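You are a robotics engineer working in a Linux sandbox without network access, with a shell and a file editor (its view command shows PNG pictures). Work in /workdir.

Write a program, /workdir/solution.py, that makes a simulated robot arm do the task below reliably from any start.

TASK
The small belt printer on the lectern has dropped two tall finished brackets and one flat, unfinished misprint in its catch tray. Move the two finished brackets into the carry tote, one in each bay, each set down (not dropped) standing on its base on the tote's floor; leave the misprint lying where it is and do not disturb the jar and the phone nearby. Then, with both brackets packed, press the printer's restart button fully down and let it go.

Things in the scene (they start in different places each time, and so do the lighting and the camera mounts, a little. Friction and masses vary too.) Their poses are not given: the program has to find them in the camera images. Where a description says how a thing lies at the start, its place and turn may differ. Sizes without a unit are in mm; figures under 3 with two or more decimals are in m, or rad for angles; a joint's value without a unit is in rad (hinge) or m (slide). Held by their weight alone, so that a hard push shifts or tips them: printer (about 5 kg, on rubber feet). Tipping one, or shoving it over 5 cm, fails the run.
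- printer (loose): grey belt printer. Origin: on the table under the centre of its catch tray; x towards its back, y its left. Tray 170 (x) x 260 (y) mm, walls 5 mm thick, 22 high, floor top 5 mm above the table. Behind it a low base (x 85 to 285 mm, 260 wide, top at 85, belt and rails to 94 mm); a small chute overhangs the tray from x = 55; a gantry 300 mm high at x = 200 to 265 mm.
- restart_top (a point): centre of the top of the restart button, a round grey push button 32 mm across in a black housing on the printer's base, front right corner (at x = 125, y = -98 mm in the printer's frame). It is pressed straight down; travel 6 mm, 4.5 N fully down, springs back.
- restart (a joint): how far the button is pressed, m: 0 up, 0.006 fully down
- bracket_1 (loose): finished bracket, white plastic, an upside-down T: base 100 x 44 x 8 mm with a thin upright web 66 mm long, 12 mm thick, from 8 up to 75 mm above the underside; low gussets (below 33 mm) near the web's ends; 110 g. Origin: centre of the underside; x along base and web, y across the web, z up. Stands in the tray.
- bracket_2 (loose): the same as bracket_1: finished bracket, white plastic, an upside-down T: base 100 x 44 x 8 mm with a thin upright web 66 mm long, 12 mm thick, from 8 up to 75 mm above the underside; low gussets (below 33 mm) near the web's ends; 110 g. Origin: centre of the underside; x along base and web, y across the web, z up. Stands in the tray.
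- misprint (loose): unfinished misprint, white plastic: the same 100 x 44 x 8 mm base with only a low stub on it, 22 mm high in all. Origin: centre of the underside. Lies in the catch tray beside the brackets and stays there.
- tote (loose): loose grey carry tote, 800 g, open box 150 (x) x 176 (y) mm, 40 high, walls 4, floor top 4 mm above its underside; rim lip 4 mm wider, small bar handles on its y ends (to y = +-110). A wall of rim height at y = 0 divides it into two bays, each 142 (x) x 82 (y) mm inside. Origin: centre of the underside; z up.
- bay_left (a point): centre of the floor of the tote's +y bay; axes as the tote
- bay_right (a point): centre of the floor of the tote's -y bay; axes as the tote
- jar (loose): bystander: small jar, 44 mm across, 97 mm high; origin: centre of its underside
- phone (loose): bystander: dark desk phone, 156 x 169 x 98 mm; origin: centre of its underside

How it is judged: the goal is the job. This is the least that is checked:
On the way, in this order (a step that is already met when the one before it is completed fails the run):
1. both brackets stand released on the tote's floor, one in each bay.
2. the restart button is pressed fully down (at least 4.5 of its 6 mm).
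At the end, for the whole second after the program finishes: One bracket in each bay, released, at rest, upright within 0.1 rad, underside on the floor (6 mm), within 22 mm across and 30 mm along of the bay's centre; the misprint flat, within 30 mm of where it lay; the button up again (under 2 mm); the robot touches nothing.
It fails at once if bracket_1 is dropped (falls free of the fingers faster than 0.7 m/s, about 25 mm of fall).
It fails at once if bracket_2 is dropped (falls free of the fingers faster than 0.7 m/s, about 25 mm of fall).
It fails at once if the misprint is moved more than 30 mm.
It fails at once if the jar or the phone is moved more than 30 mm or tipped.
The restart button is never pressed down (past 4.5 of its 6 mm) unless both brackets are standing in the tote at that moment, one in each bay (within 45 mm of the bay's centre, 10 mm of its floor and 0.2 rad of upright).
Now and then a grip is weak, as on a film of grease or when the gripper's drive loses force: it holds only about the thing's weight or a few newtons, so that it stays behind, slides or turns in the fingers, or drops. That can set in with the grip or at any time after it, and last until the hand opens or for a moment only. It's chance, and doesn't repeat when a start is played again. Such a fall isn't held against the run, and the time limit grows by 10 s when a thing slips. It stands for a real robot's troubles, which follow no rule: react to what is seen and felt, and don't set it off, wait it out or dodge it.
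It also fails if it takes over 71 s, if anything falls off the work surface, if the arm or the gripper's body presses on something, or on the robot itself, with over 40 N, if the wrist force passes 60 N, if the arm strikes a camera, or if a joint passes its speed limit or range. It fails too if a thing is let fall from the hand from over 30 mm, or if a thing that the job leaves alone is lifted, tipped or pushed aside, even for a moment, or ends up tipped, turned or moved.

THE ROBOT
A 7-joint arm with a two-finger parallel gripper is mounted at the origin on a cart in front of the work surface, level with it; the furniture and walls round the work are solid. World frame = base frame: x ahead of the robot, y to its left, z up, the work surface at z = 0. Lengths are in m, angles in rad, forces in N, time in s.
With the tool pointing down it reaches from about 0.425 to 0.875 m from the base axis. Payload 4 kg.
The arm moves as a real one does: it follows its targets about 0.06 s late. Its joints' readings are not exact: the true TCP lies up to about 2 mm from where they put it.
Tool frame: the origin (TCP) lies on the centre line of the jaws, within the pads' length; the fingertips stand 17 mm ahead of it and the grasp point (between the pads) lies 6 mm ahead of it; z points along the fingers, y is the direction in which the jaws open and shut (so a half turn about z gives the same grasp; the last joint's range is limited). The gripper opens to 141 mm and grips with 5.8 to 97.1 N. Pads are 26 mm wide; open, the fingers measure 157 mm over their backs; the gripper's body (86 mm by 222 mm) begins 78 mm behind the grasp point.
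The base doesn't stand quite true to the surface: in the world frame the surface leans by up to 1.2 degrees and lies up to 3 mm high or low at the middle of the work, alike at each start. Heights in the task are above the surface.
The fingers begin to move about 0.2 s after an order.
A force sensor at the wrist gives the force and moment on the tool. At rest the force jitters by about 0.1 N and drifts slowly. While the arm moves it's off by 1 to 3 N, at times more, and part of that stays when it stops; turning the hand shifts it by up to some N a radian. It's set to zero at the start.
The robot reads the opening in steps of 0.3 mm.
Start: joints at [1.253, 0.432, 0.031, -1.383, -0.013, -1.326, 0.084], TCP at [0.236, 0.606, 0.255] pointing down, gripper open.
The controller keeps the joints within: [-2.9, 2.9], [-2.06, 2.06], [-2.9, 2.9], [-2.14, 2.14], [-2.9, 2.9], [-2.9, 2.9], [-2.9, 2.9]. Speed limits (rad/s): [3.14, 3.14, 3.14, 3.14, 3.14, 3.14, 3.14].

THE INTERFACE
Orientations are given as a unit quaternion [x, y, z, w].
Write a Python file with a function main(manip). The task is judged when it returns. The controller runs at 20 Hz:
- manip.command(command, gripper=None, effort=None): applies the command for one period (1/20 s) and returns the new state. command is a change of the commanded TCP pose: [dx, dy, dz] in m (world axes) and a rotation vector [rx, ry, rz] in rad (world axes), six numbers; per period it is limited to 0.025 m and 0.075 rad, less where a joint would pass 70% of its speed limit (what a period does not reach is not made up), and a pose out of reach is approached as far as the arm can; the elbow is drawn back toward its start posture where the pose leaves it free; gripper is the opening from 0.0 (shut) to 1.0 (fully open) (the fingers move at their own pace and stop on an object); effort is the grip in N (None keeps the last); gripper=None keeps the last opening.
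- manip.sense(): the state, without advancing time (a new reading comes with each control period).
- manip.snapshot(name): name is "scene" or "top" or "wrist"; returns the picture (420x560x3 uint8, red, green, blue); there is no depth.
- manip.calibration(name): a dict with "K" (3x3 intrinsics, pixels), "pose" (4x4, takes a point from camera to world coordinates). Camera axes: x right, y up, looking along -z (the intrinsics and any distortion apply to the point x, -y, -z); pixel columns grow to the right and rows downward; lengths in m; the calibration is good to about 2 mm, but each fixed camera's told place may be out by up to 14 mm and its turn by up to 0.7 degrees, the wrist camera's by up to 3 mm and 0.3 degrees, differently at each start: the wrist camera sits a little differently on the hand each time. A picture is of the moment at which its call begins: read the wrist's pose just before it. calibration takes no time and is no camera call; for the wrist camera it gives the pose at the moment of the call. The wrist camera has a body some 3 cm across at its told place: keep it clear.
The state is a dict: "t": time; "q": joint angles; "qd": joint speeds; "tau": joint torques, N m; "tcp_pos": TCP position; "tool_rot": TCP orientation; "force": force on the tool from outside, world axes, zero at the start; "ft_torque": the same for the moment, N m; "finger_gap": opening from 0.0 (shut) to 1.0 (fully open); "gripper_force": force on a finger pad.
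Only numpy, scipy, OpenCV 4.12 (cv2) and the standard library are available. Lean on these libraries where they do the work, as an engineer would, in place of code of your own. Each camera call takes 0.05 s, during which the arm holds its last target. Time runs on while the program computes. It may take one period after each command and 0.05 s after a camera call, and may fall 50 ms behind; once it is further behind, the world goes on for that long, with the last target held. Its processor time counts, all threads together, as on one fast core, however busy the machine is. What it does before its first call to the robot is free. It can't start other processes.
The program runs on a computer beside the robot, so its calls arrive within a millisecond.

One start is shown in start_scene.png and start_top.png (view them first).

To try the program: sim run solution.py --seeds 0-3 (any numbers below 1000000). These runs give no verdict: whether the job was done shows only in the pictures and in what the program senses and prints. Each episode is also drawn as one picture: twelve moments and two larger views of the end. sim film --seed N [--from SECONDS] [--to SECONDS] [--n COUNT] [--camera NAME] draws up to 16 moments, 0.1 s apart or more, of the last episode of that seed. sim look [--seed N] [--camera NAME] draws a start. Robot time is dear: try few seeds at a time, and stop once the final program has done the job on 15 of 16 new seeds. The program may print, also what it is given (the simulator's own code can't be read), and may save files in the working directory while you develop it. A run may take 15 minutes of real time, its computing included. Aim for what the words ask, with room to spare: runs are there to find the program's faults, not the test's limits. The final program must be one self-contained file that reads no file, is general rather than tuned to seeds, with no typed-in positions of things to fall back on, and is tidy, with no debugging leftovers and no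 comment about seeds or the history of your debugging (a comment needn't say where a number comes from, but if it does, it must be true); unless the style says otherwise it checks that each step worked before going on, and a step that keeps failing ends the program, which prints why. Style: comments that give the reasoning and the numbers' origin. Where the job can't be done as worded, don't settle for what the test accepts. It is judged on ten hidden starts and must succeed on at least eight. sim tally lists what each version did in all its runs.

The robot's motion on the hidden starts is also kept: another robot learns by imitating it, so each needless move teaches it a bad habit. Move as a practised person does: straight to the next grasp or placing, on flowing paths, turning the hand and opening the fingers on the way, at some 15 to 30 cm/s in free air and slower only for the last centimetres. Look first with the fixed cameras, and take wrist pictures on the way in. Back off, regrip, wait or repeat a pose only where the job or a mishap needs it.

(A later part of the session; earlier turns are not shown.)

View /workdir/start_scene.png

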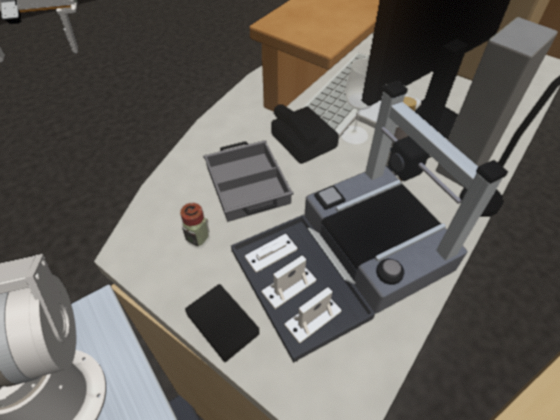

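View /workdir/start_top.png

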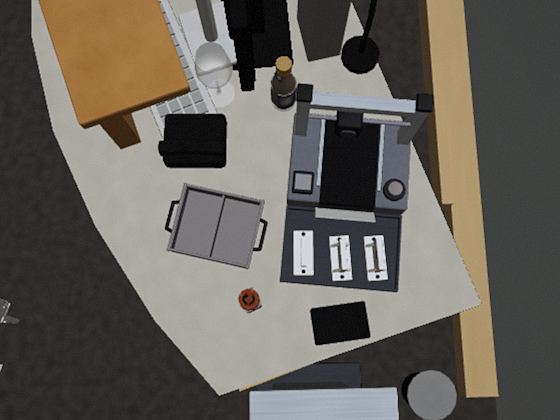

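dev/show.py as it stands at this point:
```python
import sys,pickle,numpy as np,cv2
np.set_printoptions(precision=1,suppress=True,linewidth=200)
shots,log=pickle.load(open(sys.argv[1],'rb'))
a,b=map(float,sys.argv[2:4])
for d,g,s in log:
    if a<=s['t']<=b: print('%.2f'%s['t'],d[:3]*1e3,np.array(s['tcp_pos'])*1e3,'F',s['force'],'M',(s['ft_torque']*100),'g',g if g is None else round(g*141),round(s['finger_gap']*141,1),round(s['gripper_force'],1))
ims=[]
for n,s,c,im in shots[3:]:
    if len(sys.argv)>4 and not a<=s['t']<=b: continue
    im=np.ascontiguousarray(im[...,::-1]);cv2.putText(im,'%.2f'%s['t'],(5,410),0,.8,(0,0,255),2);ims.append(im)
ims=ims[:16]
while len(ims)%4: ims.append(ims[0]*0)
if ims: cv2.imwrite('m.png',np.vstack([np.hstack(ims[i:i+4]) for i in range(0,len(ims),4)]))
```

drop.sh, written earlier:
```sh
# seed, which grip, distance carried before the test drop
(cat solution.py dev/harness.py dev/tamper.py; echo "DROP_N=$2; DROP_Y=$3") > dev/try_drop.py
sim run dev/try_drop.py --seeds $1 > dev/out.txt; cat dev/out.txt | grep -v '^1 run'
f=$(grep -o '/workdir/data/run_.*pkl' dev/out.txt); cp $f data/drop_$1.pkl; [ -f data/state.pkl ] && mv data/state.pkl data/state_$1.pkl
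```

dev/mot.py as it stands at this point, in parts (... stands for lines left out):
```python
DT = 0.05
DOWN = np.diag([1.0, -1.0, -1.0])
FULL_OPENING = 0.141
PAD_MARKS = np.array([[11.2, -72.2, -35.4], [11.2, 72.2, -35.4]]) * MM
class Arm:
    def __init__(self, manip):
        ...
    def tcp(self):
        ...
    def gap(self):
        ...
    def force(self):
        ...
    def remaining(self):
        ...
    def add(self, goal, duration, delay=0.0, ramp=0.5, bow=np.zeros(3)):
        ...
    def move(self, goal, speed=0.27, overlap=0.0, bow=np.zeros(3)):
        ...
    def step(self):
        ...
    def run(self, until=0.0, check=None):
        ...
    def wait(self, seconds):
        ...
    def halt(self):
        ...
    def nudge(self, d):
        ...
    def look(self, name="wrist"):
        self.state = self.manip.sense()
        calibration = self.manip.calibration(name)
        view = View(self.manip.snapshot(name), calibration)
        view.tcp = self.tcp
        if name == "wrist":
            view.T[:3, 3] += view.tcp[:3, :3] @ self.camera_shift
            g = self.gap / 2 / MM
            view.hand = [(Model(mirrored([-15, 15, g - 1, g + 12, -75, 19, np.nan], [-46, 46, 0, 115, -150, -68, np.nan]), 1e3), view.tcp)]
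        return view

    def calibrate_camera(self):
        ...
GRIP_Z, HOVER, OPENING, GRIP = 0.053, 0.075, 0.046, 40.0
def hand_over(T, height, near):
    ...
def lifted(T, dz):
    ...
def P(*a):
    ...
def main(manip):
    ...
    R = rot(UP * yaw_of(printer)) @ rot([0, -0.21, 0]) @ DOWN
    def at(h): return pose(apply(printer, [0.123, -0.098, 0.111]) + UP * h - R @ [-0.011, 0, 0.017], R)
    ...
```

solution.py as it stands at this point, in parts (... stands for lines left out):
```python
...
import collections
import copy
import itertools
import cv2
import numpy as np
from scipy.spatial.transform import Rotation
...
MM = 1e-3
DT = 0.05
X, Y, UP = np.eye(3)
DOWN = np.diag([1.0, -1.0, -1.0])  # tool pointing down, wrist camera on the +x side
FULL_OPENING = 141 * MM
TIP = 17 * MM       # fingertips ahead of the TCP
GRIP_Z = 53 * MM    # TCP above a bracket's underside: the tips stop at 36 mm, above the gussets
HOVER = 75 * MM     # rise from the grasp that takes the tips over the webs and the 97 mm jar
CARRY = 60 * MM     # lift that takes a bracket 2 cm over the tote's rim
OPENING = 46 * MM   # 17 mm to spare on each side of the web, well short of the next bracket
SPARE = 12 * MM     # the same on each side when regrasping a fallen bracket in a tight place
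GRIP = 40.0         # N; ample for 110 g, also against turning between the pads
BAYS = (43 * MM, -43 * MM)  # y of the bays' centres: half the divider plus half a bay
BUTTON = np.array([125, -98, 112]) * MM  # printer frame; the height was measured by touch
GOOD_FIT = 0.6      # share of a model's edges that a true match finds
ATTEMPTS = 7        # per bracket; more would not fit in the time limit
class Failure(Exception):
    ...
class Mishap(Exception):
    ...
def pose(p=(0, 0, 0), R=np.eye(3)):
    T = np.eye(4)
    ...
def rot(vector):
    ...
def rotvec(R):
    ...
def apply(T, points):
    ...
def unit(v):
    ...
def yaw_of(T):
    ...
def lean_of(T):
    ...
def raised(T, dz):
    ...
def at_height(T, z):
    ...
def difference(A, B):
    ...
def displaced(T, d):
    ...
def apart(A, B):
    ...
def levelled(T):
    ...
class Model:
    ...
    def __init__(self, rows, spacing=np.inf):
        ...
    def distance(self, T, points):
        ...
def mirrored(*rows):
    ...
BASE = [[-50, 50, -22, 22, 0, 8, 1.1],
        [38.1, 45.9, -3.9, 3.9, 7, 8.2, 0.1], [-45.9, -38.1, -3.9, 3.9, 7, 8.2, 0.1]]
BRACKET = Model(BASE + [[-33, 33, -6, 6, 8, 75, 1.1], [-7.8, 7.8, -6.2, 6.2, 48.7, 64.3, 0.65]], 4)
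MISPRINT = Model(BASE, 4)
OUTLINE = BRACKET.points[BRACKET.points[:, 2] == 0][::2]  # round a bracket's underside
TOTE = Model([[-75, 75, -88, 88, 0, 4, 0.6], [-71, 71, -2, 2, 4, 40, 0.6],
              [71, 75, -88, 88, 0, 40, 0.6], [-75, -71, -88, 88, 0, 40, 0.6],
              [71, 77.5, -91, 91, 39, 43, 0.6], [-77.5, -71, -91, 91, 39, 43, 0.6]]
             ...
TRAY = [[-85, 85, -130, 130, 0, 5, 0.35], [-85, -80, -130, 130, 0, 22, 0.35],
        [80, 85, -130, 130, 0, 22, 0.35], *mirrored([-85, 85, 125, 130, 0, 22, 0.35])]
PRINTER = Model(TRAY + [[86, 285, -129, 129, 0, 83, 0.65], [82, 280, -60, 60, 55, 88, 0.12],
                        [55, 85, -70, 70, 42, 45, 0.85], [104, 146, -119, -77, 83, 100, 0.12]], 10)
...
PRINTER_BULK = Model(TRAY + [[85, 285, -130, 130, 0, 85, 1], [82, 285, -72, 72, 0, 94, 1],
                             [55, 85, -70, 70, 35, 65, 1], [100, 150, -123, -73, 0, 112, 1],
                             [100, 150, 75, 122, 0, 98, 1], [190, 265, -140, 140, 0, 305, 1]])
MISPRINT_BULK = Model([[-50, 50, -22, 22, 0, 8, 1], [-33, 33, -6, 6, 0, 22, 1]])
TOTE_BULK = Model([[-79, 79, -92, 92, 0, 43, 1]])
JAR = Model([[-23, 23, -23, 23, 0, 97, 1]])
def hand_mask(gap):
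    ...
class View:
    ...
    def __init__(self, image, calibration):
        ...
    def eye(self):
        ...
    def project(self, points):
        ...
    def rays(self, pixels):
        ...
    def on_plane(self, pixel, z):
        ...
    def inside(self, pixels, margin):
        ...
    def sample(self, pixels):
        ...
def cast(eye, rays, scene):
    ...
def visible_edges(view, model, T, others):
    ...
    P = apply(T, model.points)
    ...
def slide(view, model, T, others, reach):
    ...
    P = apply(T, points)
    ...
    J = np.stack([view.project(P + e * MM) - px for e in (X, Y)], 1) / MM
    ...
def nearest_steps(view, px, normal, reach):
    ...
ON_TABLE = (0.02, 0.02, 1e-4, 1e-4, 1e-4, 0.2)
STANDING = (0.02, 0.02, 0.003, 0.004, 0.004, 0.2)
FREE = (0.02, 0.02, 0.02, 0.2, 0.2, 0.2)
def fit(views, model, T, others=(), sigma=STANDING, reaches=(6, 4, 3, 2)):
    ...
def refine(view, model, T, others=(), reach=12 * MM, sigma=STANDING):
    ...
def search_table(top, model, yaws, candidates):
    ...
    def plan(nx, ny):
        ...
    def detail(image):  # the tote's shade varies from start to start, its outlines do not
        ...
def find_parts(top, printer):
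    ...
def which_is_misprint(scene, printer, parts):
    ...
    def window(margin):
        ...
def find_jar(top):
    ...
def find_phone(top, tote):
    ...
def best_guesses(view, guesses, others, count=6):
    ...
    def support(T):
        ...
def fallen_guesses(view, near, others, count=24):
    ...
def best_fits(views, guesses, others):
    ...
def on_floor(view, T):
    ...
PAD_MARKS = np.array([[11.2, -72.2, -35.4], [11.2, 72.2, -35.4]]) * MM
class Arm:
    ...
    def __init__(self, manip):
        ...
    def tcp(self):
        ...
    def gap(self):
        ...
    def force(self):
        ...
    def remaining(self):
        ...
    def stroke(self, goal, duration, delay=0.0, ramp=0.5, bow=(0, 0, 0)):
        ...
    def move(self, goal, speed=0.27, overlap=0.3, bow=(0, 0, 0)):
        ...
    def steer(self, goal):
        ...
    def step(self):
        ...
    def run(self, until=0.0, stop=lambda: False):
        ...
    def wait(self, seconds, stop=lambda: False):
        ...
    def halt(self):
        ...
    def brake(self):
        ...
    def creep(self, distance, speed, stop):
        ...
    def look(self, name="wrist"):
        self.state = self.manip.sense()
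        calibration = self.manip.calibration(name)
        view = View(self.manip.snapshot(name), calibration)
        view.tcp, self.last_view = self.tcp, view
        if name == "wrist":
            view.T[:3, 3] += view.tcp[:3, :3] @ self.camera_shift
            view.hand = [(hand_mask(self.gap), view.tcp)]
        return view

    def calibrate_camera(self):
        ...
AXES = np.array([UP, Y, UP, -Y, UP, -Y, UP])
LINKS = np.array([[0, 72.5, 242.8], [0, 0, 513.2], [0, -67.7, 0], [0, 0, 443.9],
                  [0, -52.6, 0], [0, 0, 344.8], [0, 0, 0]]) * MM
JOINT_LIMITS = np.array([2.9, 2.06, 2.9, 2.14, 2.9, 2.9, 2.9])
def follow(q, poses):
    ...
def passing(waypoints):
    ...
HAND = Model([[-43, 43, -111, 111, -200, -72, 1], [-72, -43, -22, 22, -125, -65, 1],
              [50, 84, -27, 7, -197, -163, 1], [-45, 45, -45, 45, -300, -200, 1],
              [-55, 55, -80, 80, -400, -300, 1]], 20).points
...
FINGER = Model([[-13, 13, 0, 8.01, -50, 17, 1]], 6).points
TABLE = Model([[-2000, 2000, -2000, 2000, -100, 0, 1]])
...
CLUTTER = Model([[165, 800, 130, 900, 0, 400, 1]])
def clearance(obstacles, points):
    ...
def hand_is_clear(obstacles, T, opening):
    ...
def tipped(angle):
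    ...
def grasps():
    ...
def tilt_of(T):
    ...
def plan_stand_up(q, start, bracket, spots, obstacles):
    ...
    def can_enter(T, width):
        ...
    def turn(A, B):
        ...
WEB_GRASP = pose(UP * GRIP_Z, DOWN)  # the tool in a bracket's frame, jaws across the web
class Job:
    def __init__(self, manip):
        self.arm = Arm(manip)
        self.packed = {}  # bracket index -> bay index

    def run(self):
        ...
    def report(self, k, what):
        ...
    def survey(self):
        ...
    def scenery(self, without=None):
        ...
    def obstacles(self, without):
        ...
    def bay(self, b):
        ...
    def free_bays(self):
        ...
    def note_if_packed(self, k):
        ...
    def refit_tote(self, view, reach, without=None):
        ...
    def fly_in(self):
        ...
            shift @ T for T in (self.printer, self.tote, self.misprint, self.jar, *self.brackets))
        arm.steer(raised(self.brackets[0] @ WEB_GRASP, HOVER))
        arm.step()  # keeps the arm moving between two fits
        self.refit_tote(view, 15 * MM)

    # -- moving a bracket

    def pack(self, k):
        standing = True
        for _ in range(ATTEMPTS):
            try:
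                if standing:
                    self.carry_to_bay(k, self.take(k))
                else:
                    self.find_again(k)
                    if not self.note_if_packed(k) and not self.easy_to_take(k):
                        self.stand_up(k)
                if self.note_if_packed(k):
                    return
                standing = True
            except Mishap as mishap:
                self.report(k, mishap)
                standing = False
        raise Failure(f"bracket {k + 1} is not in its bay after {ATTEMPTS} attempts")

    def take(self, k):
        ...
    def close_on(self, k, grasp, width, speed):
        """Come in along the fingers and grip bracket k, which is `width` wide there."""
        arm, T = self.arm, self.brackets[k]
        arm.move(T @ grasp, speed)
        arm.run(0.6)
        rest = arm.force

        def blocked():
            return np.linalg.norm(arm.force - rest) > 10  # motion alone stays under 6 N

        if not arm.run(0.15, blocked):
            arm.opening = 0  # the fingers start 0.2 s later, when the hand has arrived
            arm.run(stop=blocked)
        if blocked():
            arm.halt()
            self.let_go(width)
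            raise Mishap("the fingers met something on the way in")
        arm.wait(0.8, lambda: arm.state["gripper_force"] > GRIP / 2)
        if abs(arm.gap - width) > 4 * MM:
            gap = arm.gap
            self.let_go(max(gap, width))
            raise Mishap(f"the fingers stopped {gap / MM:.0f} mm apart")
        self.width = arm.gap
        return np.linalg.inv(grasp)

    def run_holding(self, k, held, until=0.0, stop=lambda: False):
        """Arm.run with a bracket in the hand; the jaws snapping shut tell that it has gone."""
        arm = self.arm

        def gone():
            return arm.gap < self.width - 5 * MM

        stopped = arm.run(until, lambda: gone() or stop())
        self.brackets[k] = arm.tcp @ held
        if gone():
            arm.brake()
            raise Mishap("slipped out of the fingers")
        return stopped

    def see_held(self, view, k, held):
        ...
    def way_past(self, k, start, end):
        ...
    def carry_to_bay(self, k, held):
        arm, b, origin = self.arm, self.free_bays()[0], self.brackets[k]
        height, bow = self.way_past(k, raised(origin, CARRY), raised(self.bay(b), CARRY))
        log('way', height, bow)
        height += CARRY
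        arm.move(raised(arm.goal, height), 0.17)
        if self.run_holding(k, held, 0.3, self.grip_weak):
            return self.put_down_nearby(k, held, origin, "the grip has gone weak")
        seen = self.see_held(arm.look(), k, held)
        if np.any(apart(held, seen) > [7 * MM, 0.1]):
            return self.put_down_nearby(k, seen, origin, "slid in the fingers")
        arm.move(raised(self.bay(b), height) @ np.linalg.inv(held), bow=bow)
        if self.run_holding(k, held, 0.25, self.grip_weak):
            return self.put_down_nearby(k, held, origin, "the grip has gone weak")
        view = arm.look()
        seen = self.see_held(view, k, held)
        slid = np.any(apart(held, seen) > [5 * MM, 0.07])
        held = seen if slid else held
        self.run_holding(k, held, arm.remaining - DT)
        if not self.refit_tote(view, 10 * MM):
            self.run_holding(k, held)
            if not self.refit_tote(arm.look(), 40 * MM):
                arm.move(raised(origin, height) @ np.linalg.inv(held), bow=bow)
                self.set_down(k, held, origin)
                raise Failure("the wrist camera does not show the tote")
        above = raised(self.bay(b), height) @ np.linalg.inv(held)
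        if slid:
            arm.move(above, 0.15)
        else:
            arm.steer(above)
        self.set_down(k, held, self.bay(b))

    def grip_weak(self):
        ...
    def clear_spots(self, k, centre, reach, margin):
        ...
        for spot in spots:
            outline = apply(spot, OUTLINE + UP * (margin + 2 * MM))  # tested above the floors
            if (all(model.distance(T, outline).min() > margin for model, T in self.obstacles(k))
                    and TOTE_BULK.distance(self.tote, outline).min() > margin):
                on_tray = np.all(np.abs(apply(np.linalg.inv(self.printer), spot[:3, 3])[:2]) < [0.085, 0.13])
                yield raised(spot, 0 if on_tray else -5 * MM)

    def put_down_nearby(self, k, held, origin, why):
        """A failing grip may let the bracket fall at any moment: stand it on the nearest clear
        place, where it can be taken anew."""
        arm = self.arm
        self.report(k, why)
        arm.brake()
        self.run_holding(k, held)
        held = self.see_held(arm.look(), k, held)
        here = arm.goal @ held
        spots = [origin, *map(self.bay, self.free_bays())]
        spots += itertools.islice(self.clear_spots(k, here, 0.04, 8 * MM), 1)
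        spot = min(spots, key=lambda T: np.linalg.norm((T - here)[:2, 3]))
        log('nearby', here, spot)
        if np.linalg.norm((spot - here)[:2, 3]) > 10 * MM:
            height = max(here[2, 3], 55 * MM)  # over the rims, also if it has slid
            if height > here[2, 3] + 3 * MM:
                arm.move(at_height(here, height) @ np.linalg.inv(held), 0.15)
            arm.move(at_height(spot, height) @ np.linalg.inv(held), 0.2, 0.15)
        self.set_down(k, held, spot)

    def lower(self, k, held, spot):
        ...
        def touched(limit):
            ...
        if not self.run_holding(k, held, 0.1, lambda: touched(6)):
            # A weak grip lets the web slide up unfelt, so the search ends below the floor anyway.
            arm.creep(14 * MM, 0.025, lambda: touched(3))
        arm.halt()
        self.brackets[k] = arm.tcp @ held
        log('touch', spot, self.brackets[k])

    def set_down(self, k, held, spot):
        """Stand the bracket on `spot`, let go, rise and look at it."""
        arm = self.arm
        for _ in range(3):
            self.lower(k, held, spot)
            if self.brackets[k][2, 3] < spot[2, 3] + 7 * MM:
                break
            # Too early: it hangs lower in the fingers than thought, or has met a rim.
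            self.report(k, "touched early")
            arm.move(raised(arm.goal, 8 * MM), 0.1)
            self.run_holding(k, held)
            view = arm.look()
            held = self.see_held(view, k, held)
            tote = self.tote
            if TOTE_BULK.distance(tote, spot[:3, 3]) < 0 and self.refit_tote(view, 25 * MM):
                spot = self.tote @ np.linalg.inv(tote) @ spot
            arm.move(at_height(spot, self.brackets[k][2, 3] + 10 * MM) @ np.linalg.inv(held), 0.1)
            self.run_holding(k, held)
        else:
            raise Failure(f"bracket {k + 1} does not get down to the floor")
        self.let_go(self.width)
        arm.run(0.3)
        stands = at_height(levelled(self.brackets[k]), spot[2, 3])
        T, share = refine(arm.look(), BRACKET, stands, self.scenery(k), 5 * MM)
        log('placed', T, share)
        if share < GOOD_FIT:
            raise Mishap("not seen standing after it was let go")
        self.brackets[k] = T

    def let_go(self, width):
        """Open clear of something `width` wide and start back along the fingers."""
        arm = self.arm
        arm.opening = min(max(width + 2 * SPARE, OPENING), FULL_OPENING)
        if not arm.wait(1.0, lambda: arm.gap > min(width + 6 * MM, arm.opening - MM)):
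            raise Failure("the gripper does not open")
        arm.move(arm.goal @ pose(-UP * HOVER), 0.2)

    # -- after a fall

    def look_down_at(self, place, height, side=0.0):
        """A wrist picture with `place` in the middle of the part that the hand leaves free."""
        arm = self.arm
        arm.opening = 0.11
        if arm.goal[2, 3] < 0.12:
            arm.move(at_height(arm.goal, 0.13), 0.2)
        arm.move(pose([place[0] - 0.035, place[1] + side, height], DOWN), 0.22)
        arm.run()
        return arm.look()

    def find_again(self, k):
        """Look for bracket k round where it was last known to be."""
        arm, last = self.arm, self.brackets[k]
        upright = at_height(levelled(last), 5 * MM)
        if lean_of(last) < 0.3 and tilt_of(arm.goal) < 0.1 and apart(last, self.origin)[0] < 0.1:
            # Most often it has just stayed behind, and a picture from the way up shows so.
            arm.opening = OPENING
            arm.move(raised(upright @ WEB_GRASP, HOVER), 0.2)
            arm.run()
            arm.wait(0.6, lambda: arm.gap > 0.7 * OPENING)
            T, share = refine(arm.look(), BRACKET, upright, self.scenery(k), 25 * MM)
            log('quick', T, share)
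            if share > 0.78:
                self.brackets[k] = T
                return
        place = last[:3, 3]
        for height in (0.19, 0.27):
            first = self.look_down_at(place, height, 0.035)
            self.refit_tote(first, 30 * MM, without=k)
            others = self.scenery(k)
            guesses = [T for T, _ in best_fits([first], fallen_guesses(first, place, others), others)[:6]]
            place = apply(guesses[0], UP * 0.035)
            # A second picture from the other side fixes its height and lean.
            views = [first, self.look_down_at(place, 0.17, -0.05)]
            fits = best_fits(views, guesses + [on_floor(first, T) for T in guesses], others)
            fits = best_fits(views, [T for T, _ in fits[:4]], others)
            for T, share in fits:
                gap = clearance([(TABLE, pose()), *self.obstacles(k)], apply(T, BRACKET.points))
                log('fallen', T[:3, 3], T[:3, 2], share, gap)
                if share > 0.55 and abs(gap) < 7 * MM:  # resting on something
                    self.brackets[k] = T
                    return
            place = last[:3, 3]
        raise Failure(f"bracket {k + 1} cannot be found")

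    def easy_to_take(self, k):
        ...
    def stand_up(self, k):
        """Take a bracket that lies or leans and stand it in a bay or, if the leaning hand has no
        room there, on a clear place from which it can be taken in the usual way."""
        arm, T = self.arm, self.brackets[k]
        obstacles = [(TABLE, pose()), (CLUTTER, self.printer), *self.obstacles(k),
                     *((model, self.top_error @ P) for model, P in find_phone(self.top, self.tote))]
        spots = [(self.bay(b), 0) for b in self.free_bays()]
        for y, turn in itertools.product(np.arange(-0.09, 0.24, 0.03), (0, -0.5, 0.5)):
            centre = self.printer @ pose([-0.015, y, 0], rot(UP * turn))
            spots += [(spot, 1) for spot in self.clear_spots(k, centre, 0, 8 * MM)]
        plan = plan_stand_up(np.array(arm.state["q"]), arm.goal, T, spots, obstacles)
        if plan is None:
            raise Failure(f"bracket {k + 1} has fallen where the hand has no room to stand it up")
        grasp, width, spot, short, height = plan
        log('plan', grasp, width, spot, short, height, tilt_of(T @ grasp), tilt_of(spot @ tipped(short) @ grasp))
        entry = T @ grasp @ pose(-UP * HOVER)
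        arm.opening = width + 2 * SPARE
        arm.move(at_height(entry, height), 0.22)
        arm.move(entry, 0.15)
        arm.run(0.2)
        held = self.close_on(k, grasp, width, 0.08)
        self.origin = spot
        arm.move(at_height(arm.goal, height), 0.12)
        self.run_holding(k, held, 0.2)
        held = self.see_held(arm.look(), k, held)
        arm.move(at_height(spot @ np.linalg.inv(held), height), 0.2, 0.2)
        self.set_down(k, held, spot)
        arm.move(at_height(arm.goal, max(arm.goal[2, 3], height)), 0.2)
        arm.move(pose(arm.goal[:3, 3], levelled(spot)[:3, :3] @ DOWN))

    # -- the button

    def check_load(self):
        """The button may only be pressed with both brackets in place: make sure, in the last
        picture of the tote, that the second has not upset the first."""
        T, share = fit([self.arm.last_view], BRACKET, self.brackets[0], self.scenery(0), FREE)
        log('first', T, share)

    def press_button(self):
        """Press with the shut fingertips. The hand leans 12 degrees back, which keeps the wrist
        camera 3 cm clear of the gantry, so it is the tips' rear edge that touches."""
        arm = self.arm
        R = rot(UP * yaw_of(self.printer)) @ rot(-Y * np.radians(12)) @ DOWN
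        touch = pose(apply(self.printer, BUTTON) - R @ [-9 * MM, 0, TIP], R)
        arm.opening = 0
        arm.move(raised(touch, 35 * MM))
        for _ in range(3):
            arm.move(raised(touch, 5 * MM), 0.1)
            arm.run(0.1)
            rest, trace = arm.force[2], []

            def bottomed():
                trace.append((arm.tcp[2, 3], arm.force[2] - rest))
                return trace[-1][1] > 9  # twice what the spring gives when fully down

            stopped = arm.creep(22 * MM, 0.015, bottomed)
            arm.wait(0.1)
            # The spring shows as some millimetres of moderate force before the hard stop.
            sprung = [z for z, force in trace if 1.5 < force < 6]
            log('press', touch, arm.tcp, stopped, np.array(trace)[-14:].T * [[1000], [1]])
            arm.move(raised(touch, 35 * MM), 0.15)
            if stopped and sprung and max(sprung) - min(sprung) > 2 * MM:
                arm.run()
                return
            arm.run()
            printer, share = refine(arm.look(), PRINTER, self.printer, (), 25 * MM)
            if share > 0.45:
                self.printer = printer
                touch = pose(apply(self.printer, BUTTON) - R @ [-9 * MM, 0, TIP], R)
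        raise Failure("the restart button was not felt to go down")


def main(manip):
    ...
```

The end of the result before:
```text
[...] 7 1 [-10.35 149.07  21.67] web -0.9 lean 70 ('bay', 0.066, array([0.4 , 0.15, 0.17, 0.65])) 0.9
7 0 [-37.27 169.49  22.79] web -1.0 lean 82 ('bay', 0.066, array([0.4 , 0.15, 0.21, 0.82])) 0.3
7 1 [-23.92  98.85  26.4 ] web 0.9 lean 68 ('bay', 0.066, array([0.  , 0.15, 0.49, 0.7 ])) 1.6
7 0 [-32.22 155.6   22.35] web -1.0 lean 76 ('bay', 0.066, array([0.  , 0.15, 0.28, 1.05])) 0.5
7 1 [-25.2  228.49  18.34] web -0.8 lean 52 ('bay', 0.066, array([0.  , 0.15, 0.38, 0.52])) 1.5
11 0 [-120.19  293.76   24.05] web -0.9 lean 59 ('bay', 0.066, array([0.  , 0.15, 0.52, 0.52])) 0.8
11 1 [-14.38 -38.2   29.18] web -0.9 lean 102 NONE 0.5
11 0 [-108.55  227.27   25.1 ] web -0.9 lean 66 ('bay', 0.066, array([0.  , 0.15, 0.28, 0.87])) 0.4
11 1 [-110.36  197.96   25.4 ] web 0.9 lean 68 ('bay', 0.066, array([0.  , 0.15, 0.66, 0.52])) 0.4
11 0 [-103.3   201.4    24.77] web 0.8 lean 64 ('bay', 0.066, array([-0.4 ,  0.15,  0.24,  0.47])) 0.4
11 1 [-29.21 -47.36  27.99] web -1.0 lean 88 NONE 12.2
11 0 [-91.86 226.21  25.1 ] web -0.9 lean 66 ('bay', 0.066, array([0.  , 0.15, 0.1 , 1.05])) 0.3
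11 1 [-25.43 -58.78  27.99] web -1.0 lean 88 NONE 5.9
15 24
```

```bash
cd /workdir; python3 - <<'E'
s=open('solution.py').read()
def R(a,b):
    global s
    assert s.count(a)==1,(a,s.count(a)); s=s.replace(a,b)
def between(a,b,new):
    global s
    i=s.index(a);j=s.index(b,i);s=s[:i]+new+s[j:]
R("[:3000]:","[:1200]:  # time is limited")
R('''    def set_down(self, k, held, spot):
        """Stand the bracket on `spot`, let go, rise and look at it."""
        arm = self.arm
        for _ in range(3):
            self.lower(k, held, spot)
            if self.brackets[k][2, 3] < spot[2, 3] + 7 * MM:
                break
''','''    def set_down(self, k, held, spot, short=0.0):
        """Stand the bracket on `spot`, let go, rise and look at it. If `short` is given it lands
        on an edge, that angle short of upright, and is then tipped onto its base."""
        arm = self.arm
        for _ in range(3):
            landing = spot @ tipped(short)
            self.lower(k, held, landing)
            if self.brackets[k][2, 3] < landing[2, 3] + 7 * MM:
                break
''')
R("""            arm.move(at_height(spot, self.brackets[k][2, 3] + 10 * MM) @ np.linalg.inv(held), 0.1)
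""","""            again = at_height(spot @ tipped(short), self.brackets[k][2, 3] + 10 * MM)
            arm.move(again @ np.linalg.inv(held), 0.1)
""")
R("""        self.let_go(self.width)
        arm.run(0.3)
        stands = at_height(levelled(self.brackets[k]), spot[2, 3])
        T, share = refine(arm.look(), BRACKET, stands, self.scenery(k), 5 * MM)
""","""        if short:
            arm.effort = LIGHT_GRIP
            arm.wait(0.3)
            arm.move(pose(((spot - landing) @ np.linalg.inv(held))[:3, 3]) @ arm.goal, 0.04)
            arm.run()
        self.let_go(self.width)
        arm.run(0.3)
        self.tote_view = arm.look()
        T, share = refine(self.tote_view, BRACKET, spot, self.scenery(k), 8 * MM)
""")
R("        view.tcp, self.last_view = self.tcp, view\n","        view.tcp = self.tcp\n")
R("""        arm.opening = min(max(width + 2 * SPARE, OPENING), FULL_OPENING)
        if not arm.wait(1.0, lambda: arm.gap > min(width + 6 * MM, arm.opening - MM)):
            raise Failure("the gripper does not open")
        arm.move(""","""        self.open_by(width, 6 * MM)
        arm.move(""")
R("    def let_go(self, width):",'''    def open_by(self, width, extra):
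        """Start opening, and wait until the gap is `extra` more than `width`."""
        arm = self.arm
        arm.opening = min(max(width + 2 * SPARE, OPENING), FULL_OPENING)
        if not arm.wait(1.0, lambda: arm.gap > min(width + extra, arm.opening - MM)):
            raise Failure("the gripper does not open")
        arm.effort = GRIP

    def let_go(self, width):''')
R("BAYS = (","LIGHT_GRIP = 6.0    # N; about the least there is, so a bracket can pivot between the pads\nBAYS = (")
between("        arm.wait(0.8, lambda: arm.state","    def run_holding",'''        self.squeeze(width)
        return np.linalg.inv(grasp)

    def squeeze(self, width):
        arm = self.arm
        arm.opening = 0
        arm.wait(0.8, lambda: not self.grip_weak())
        self.width = arm.gap
        if abs(self.width - width) > 4 * MM:
            self.let_go(max(self.width, width))
            raise Mishap(f"the fingers stopped {self.width / MM:.0f} mm apart")

    def lift(self, k, held, height):
        """Start the lift; False if the grip has gone weak. If that happens while the bracket is
        still on its floor, gripping afresh is enough."""
        arm, grasp = self.arm, self.arm.goal
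        for _ in range(3):
            arm.move(raised(grasp, height), 0.17)
            if not self.run_holding(k, held, 0.3, self.grip_weak):
                return True
            if arm.tcp[2, 3] > grasp[2, 3] + 6 * MM:
                break
            self.report(k, "weak grip at lift-off, gripping again")
            arm.halt()
            arm.move(grasp, 0.08)
            arm.run()
            self.open_by(self.width, 18 * MM)
            self.squeeze(self.width)
        return False

''')
R("""        arm.move(raised(arm.goal, height), 0.17)
        if self.run_holding(k, held, 0.3, self.grip_weak):
""","""        if not self.lift(k, held, height):
""")
R("""        arm.move(at_height(spot @ np.linalg.inv(held), height), 0.2, 0.2)
        self.set_down(k, held, spot)
        arm.move(at_height(arm.goal, max(arm.goal[2, 3], height)), 0.2)
        arm.move(pose(arm.goal[:3, 3], levelled(spot)[:3, :3] @ DOWN))
""","""        arm.move(at_height(spot @ tipped(short) @ np.linalg.inv(held), height), 0.2, 0.2)
        self.run_holding(k, held, 0.2)
        self.set_down(k, held, spot, short)
        self.straighten()
""")
R('''    def look_down_at(self, place, height, side=0.0):
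        """A wrist picture with `place` in the middle of the part that the hand leaves free."""
        arm = self.arm
        arm.opening = 0.11
        if arm.goal[2, 3] < 0.12:
            arm.move(at_height(arm.goal, 0.13), 0.2)
        arm.move(''','''    def straighten(self):
        """Rise clear of everything, then point the hand down and away from the robot."""
        arm, leaning = self.arm, tilt_of(self.arm.goal) > 0.1
        if arm.goal[2, 3] < (0.17 if leaning else 0.12):
            arm.move(at_height(arm.goal, 0.18 if leaning else 0.13), 0.2)
        if leaning:
            arm.move(pose(arm.goal[:3, 3], DOWN), overlap=0.2)

    def look_down_at(self, place, height, side):
        """A wrist picture with `place` in the middle of the part that the hand leaves free."""
        arm = self.arm
        self.straighten()
        arm.run(0.3)
        arm.opening = 0.11  # out of the picture's middle
        arm.move(''')
between("    def check_load","    def press_button",'''    def check_load(self):
        """The button may only be pressed with both brackets in place: make sure, in the latest
        picture of the tote, that packing one has not upset the other."""
        for k in (0, 1, 0):
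            T, share = refine(self.tote_view, BRACKET, self.brackets[k], self.scenery(k), 5 * MM)
            log('check', T, share)
            self.brackets[k] = T
            if share > GOOD_FIT and self.note_if_packed(k):
                return
            self.pack(k, standing=False)
        raise Failure("the brackets do not both stay in their bays")

''')
R("""    def pack(self, k):
        standing = True
""","""    def pack(self, k, standing=True):
        self.packed.pop(k, None)
""")
R("""            T, share = refine(arm.look(), BRACKET, upright, self.scenery(k), 25 * MM)
""","""            self.tote_view = arm.look()
            T, share = refine(self.tote_view, BRACKET, upright, self.scenery(k), 25 * MM)
""")
R("""            views = [first, self.look_down_at(place, 0.17, -0.05)]
""","""            self.tote_view = self.look_down_at(place, 0.17, -0.05)
            views = [first, self.tote_view]
""")
R("""        self.packed = {}  # bracket index -> bay index
""","""        self.top = self.top_error = None  # the top picture, and the shift that corrects it
        self.printer = self.tote = self.misprint = self.jar = None  # poses
        self.brackets = []       # poses, in the order they are packed
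        self.packed = {}         # bracket index -> bay index
        self.origin = pose()     # where the bracket in hand was taken from
        self.width = 0.0         # the gap at which the fingers met it
        self.tote_view = None    # the latest wrist picture of a bracket that had been let go
""")
R("        self.origin = spot\n","")
R("""        arm, b, origin = self.arm, self.free_bays()[0], self.brackets[k]""","""        arm, b, origin = self.arm, self.free_bays()[0], self.origin""")
s=s.replace("put_down_nearby(k, held, origin, ","put_down_nearby(k, held, ").replace("put_down_nearby(k, seen, origin, ","put_down_nearby(k, seen, ").replace("put_down_nearby(self, k, held, origin, why)","put_down_nearby(self, k, held, why)").replace("spots = [origin, *map","spots = [self.origin, *map")
open('solution.py','w').write(s)
E
bash dev/drop.sh 7 1 0.12
```

```text
seed 7: ran (34.43 s, 2.42 s of it while the program computed)
  peaks (forces smoothed over 0.04 s; joint_speed as a share of its limit): {'wrist_N': 18.52, 'joint_speed': 0.31}
  printed:
    jar 20.158
    printer [505.4, -15.5, 1.8, 0.0, -0.0, -5.7] 0.819
    tote [479.4, 323.3, 1.2, 0.1, -0.0, -0.4] 0.813
    bracket [489.0, 68.4, 5.0, 0.0, 0.0, 0.7] [490.1, 68.9, 5.7, 0.1, -0.0, 1.9] 0.929
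    way 0.0 [-0.0, -0.0, 0.0]
    held [1.2, -0.0, 52.9, 179.5, -0.1, -1.8] 0.95
    TEST DROP 5.7167
    6.0 s, bracket 1: the grip has gone weak
    held [-2.9, 3.3, 65.5, 172.0, 0.3, 4.3] 0.333
    held again [26.1, 2.6, 81.2, 175.0, 2.2, -19.1] 0.55
    nearby [482.1, 298.3, 65.4, -0.0, 0.0, 0.1] [479.1, 280.2, 5.1, 0.0, 0.0, -0.4]
    6.6 s, bracket 1: slipped out of the fingers
    tote [478.8, 324.4, 0.0, 0.1, -0.0, -0.4] 0.861
    fallen [0.494, 0.292, 0.026] [-0.102, -0.915, 0.39] 0.889 -0.001
    plan [0.0, 12.1, 69.0, 90.7, 90.7, -52.4] 0.066 [479.0, 367.4, 4.1, 0.0, 0.0, -0.4] 0.0 0.15 0.123 1.047
    held [53.8, 1.7, 47.2, -91.6, -91.9, 53.9] 0.736
    touch [479.0, 367.4, 4.1, 0.0, 0.0, -0.4] [478.4, 365.2, 5.7, -0.3, -0.0, -0.3]
    placed [478.0, 366.2, 4.8, -0.0, -0.0, -1.7] 0.667
    bracket [489.5, -14.0, 5.0, 0.0, 0.0, -11.3] [490.3, -14.2, 5.6, 0.1, -0.0, -10.5] 0.953
    way 0.0 [-0.0, -0.0, 0.0]
    held [1.7, -0.0, 53.1, 179.5, 0.0, -1.9] 0.875
    held [1.0, -0.1, 54.9, 179.6, 0.3, -1.5] 0.962
    tote [479.2, 323.6, 1.1, 0.2, -0.1, -0.4] 0.87
    touch [478.9, 280.6, 5.0, 0.0, 0.0, -0.4] [478.6, 279.7, 3.8, -0.1, 0.1, -0.3]
    placed [479.3, 280.2, 4.0, -0.0, -0.0, -0.2] 0.98
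    check [477.6, 371.7, 3.9, 0.0, -0.0, -0.8] 0.857
    press [626.2, -125.0, 130.5, 178.3, -8.2, 18.7] [626.2, -125.7, 124.3, 178.2, -8.2, 18.6] 1.0 [[132.978, 132.217, 131.451, 130.762, 130.157, 129.464, 128.763, 128.046, 127.328, 126.605, 125.881, 125.153, 124.615, 124.461], [0.069, 0.011, 0.111, 1.002, 1.991, 1.944, 2.741, 2.986, 3.525, 3.51, 3.838, 4.0, 8.899, 12.2]]
    Both brackets are packed and the printer is restarted.
    /workdir/data/run_16717921.pkl
seed 7 drawn, picture: /workdir/pics/film_27_7.png
```

```bash
cd /workdir; sim film --seed 7 --from 10 --to 21 --n 12; bash dev/drop.sh 8 1 0.05; bash dev/drop.sh 1 2 0.12; bash dev/drop.sh 2 1 0.03
```

```text
picture: /workdir/pics/part_0_7.png
seed 8: ran (15.75 s, 3.8 s of it while the program computed)
  peaks (forces smoothed over 0.04 s; joint_speed as a share of its limit): {'wrist_N': 6.02, 'joint_speed': 0.24}
  printed:
    jar 19.585
    printer [476.9, -56.8, 0.5, 0.0, -0.0, -0.9] 0.807
    tote [484.3, 312.0, -1.0, 0.0, -0.0, 30.1] 0.708
    bracket [451.8, 23.5, 5.0, 0.0, 0.0, -6.6] [454.0, 24.7, 4.6, 0.1, -0.0, -6.3] 0.883
    way 0.0 [-0.0, 0.0, 0.0]
    held [0.1, -0.1, 54.2, 179.5, 0.6, -1.9] 0.917
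    TEST DROP 5.6167
    5.9 s, bracket 1: the grip has gone weak
    held [-1.4, -0.8, 49.2, 179.2, 7.4, -2.6] 0.225
    held again [16.5, 0.4, 53.0, 171.7, 4.7, -49.6] 0.368
    nearby [458.4, 187.0, 63.8, 0.0, 0.0, 11.9] [458.4, 157.0, -0.0, 0.0, 0.0, 11.9]
    6.5 s, bracket 1: slipped out of the fingers
    tote [483.2, 312.6, 0.4, 0.1, 0.0, 30.3] 0.97
    fallen [0.462, 0.427, 0.057] [-0.685, -0.031, -0.728] 0.537 -0.017
    fallen [0.451, 0.12, 0.062] [-0.006, -0.102, -0.995] 0.532 -0.014
    fallen [0.451, 0.12, 0.062] [0.0, -0.104, -0.995] 0.527 -0.014
    fallen [0.396, 0.394, 0.022] [0.15, -0.495, 0.856] 0.0 0.001
    tote [482.6, 312.9, 1.1, 0.1, 0.0, 30.3] 0.98
    fallen [0.469, 0.151, 0.019] [0.053, -0.974, -0.221] 0.946 -0.004
    Stopped: bracket 1 has fallen where the hand has no room to stand it up.
    /workdir/data/run_16764542.pkl
seed 8 drawn, picture: /workdir/pics/film_28_8.png
seed 1: ran (18.6 s, 2.2 s of it while the program computed)
  peaks (forces smoothed over 0.04 s; joint_speed as a share of its limit): {'wrist_N': 9.06, 'joint_speed': 0.2}
  printed:
    jar 26.714
    printer [492.0, -41.8, 1.3, 0.0, -0.0, -4.5] 0.831
    tote [488.7, 333.7, 1.2, 0.0, -0.0, 11.1] 0.793
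    bracket [474.8, 45.8, 5.0, 0.0, 0.0, -4.5] [476.6, 45.4, 4.2, 0.1, -0.0, -3.4] 0.877
    way 0.0 [0.036, -0.0, -0.0]
    held [0.9, -0.1, 53.8, 179.7, 0.2, -2.2] 0.938
    held [0.7, 0.1, 55.3, 179.7, 0.1, -2.2] 0.95
    tote [487.7, 333.0, 0.6, 0.1, -0.0, 11.0] 0.88
    touch [479.5, 375.2, 4.6, 0.0, 0.0, 11.0] [479.2, 374.2, 2.9, -0.1, 0.1, 11.1]
    placed [479.1, 374.7, 2.7, -0.0, -0.0, 11.0] 0.981
    bracket [461.7, -121.7, 5.0, 0.0, 0.0, -7.5] [463.5, -124.0, 4.3, 0.0, -0.0, -6.3] 0.92
    way 0.04 [0.024, -0.002, -0.0]
    held [0.8, -0.2, 54.3, 179.8, -0.1, -2.5] 0.951
    TEST DROP 13.6833
    13.9 s, bracket 2: the grip has gone weak
    held [0.9, -2.5, 58.0, 179.7, 8.6, 3.9] 0.312
    held again [3.0, -1.8, 59.6, 178.7, 8.8, 11.6] 0.395
    nearby [505.4, 101.5, 104.4, -0.0, 0.0, 3.2] [505.4, 131.5, 0.0, 0.0, 0.0, 3.2]
    14.6 s, bracket 2: slipped out of the fingers
    tote [488.6, 333.9, -0.1, 0.1, -0.0, 11.1] 0.773
    fallen [0.552, 0.136, 0.023] [-0.116, 0.97, -0.215] 0.933 -0.0
    Stopped: bracket 2 has fallen where the hand has no room to stand it up.
    /workdir/data/run_16801938.pkl
seed 1 drawn, picture: /workdir/pics/film_29_1.png
seed 2: ran (35.63 s, 2.67 s of it while the program computed)
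  peaks (forces smoothed over 0.04 s; joint_speed as a share of its limit): {'wrist_N': 14.0, 'joint_speed': 0.58}
  printed:
    jar 24.094
    printer [500.8, -38.0, 1.0, -0.0, -0.0, -1.9] 0.852
    tote [488.0, 310.1, 1.3, 0.1, -0.0, -13.8] 0.82
    bracket [481.1, 50.5, 5.0, 0.0, 0.0, -10.5] [482.3, 51.6, 4.8, 0.1, -0.0, -12.2] 0.914
    way 0.0 [-0.0, 0.0, 0.0]
    held [0.7, -0.2, 53.4, 179.7, 0.4, -2.1] 0.908
    TEST DROP 5.375
    5.6 s, bracket 1: the grip has gone weak
    held [1.9, 1.8, 42.9, 177.4, -11.4, -2.0] 0.244
    held again [-19.8, -6.0, 65.6, -174.6, -5.0, -39.5] 0.75
    nearby [471.2, 192.3, 52.4, 3.8, 25.3, -15.9] [471.2, 182.3, -0.0, 0.0, 0.0, -16.1]
    6.3 s, bracket 1: slipped out of the fingers
    tote [486.0, 311.8, 1.3, 0.1, -0.0, -13.6] 0.91
    fallen [0.492, 0.16, 0.025] [-0.252, -0.963, 0.096] 0.712 0.002
    plan [0.0, 6.9, 49.8, 97.5, 97.5, -45.5] 0.066 [496.1, 353.6, 5.4, 0.0, 0.0, -13.6] 0.0 0.15 0.603 0.873
    held [31.6, 0.5, 40.7, -96.3, -99.9, 44.8] 0.726
    touch [496.1, 353.6, 5.4, 0.0, 0.0, -13.6] [495.9, 352.5, 5.1, -0.2, -0.0, -13.5]
    placed [495.8, 353.7, 4.3, 0.0, -0.0, -14.5] 0.789
    bracket [484.8, -37.6, 5.0, 0.0, 0.0, 7.5] [485.7, -37.1, 5.7, 0.0, -0.0, 6.0] 0.865
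    way 0.0 [-0.0, -0.0, 0.0]
    held [0.6, -0.2, 53.9, 179.6, 0.4, -2.1] 0.904
    held [-0.2, -0.1, 58.9, -179.7, 0.1, 2.6] 0.919
    tote [486.0, 312.4, 1.2, 0.1, -0.1, -13.7] 0.765
    touch [475.7, 270.7, 5.1, 0.0, 0.0, -13.7] [475.2, 269.8, -0.3, -0.1, 0.1, -13.7]
    placed [476.2, 270.2, 3.2, 0.0, -0.0, -13.6] 0.89
    check [496.4, 358.1, 5.1, 0.0, -0.0, -13.3] 0.843
    press [628.5, -139.3, 130.5, 178.8, -2.3, 18.8] [628.5, -140.0, 124.6, 178.8, -2.6, 18.6] 1.0 [[133.724, 132.968, 132.21, 131.445, 130.788, 130.167, 129.471, 128.768, 128.051, 127.332, 126.608, 125.883, 125.154, 124.699], [0.77, 0.49, 0.677, 0.73, 1.801, 2.29, 2.164, 2.74, 3.083, 3.714, 3.945, 4.732, 4.841, 9.495]]
    Both brackets are packed and the printer is restarted.
    /workdir/data/run_16866781.pkl
seed 2 drawn, picture: /workdir/pics/film_30_2.png
```

View /workdir/pics/part_0_7.png

```bash
cd /workdir; python3 dev/show.py data/drop_8.pkl 5.8 16 x | head -24
```

View /workdir/m.png

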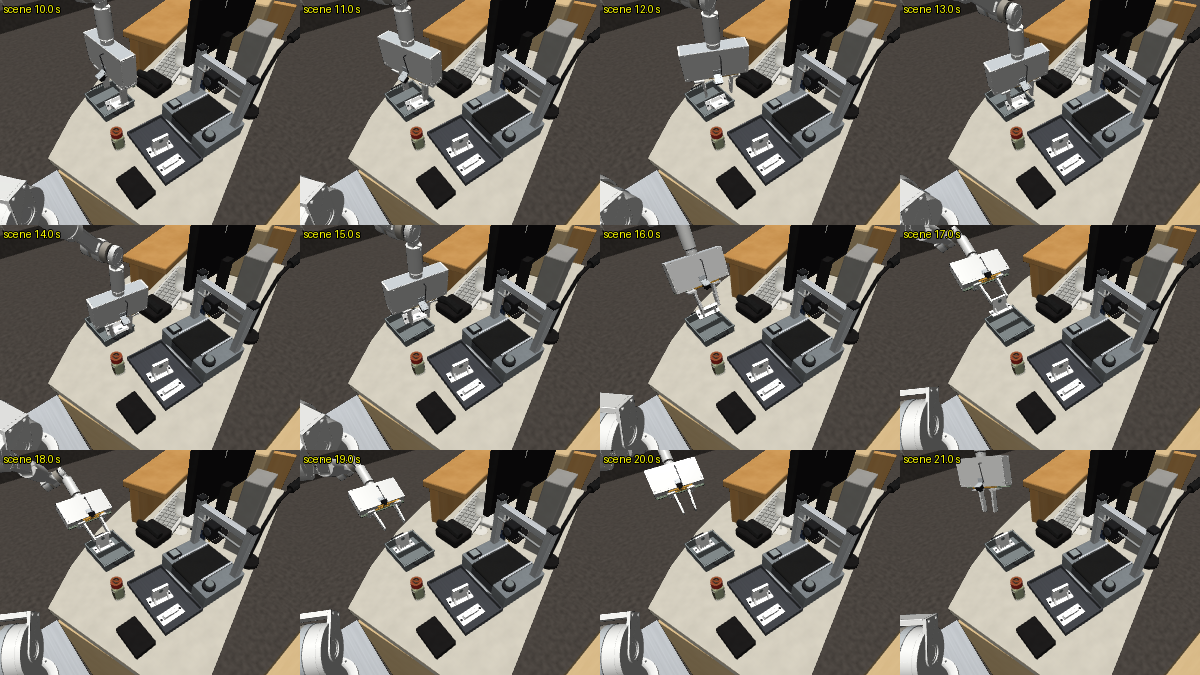

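```text
5.82 [ 0.4 13.5 -0.1] [457.2 139.1 119.2] F [ 0.5  2.1 -1.4] M [-1.2 -1.3 -0.5] g 16 11.9 40.0
5.87 [ 0.4 13.5 -0.1] [457.6 152.6 119. ] F [-0.5  1.2  0. ] M [-0.7 -0.3 -1.1] g 0 14.1 0.0
5.92 [ 0.3 10.1 -0. ] [458.1 166.  118.8] F [0.1 1.1 0.8] M [ 6.2 -6.7 -1.1] g 0 15.2 0.0
5.97 [ 0.2  6.7 -0. ] [457.6 178.6 118.4] F [ 0.7  0.3 -0.3] M [ 7.6 -8.2 -1. ] g 0 15.8 0.0
6.02 [ 0.1  3.4 -0. ] [456.7 188.3 118. ] F [-0.5  5.5  0. ] M [49.4  6.1 -0.3] g 0 15.8 0.0
6.53 [ 0.  -0.6  0. ] [459.  184.6 117.3] F [-0.6  1.   0. ] M [ 3.4 -2.1 -0.6] g 0 0.6 0.0
6.58 [ 0.  -0.4  0.3] [459.1 184.4 117.3] F [-0.7  1.1 -0.3] M [ 0.4  2.7 -0.5] g 0 0.6 0.0
6.63 [ 0.  -0.3  1.2] [459.4 184.  117.2] F [-0.1  1.  -0.1] M [ 2.9 -4.8 -0.7] g 0 0.6 0.0
6.68 [-0.1 -0.   2.5] [459.1 183.1 117.4] F [-0.   1.5 -1.7] M [ 4.1 -4.2 -1. ] g 110 0.6 0.0
6.73 [-0.6  0.6  3.9] [458.3 181.7 118.9] F [ 0.7  0.3 -1. ] M [ -3.8 -12.4  -1.5] g 110 0.6 0.0
6.78 [-1.3  1.2  5.1] [456.6 181.3 122.1] F [-1.   0.4 -0.6] M [-8.3  0.5 -0.7] g 110 0.6 0.0
6.83 [-2.   1.9  5.6] [455.2 182.6 127.2] F [-0.5 -0.2 -0.8] M [-6.5 -4.5 -1.7] g 110 0.6 0.0
6.88 [-2.6  2.6  5.8] [453.6 185.1 133.1] F [-0.7 -0.1  0.1] M [-4.7 -7.2 -0.3] g 110 3.6 0.0
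6.93 [-3.2  3.2  5.8] [451.1 188.4 139.1] F [0.2 1.2 0.7] M [-3.7 -6.3 -0.3] g 110 9.1 0.0
6.98 [-3.6  3.6  6.3] [447.8 192.2 145. ] F [-0.   0.4 -0.5] M [-1.7 -5.2 -0.2] g 110 15.8 0.0
7.03 [-3.8  3.8  6.7] [444.  196.3 151.2] F [ 0.   2.  -0.3] M [ 1.8 -1.6 -1.1] g 110 23.0 0.0
7.08 [-3.8  3.8  6.7] [440.1 200.3 157.9] F [ 0.1  1.  -0.8] M [ 0.3 -2.2 -0.1] g 110 29.9 0.0
7.13 [-3.6  3.6  6.3] [436.3 204.3 164.6] F [-0.3  1.7  0.5] M [ 1.4 -0.5 -1.2] g 110 37.1 0.0
7.18 [-3.2  3.2  5.6] [432.7 208.1 171. ] F [-0.4  1.1  0.7] M [ 1.1  0.2 -1.6] g 110 44.0 0.0
7.23 [-2.6  2.6  4.6] [429.3 211.8 176.8] F [-1.2  0.8 -0.3] M [ 1.3  1.4 -1.5] g 110 51.2 0.0
7.28 [-2.   1.9  3.4] [426.1 215.3 181.6] F [ 0.2  0.6 -0.6] M [-1.4  0.5 -2.9] g 110 58.4 0.0
7.33 [-1.3  1.2  2.2] [423.9 217.9 185.2] F [-0.3  1.9 -0.3] M [11.7  4.  -1.3] g 110 65.6 0.0
7.38 [-0.6  0.6  1.1] [422.9 218.5 187.5] F [-0.9  1.  -0.1] M [-0.5  1.8 -2.3] g 110 72.6 0.0
7.43 [-0.1  0.1  0.2] [422.4 219.1 188.8] F [-0.9  0.9  0.3] M [-2.1 -1.  -1.4] g 110 79.8 0.0
Exception ignored on flushing sys.stdout:
BrokenPipeError: [Errno 32] Broken pipe
```

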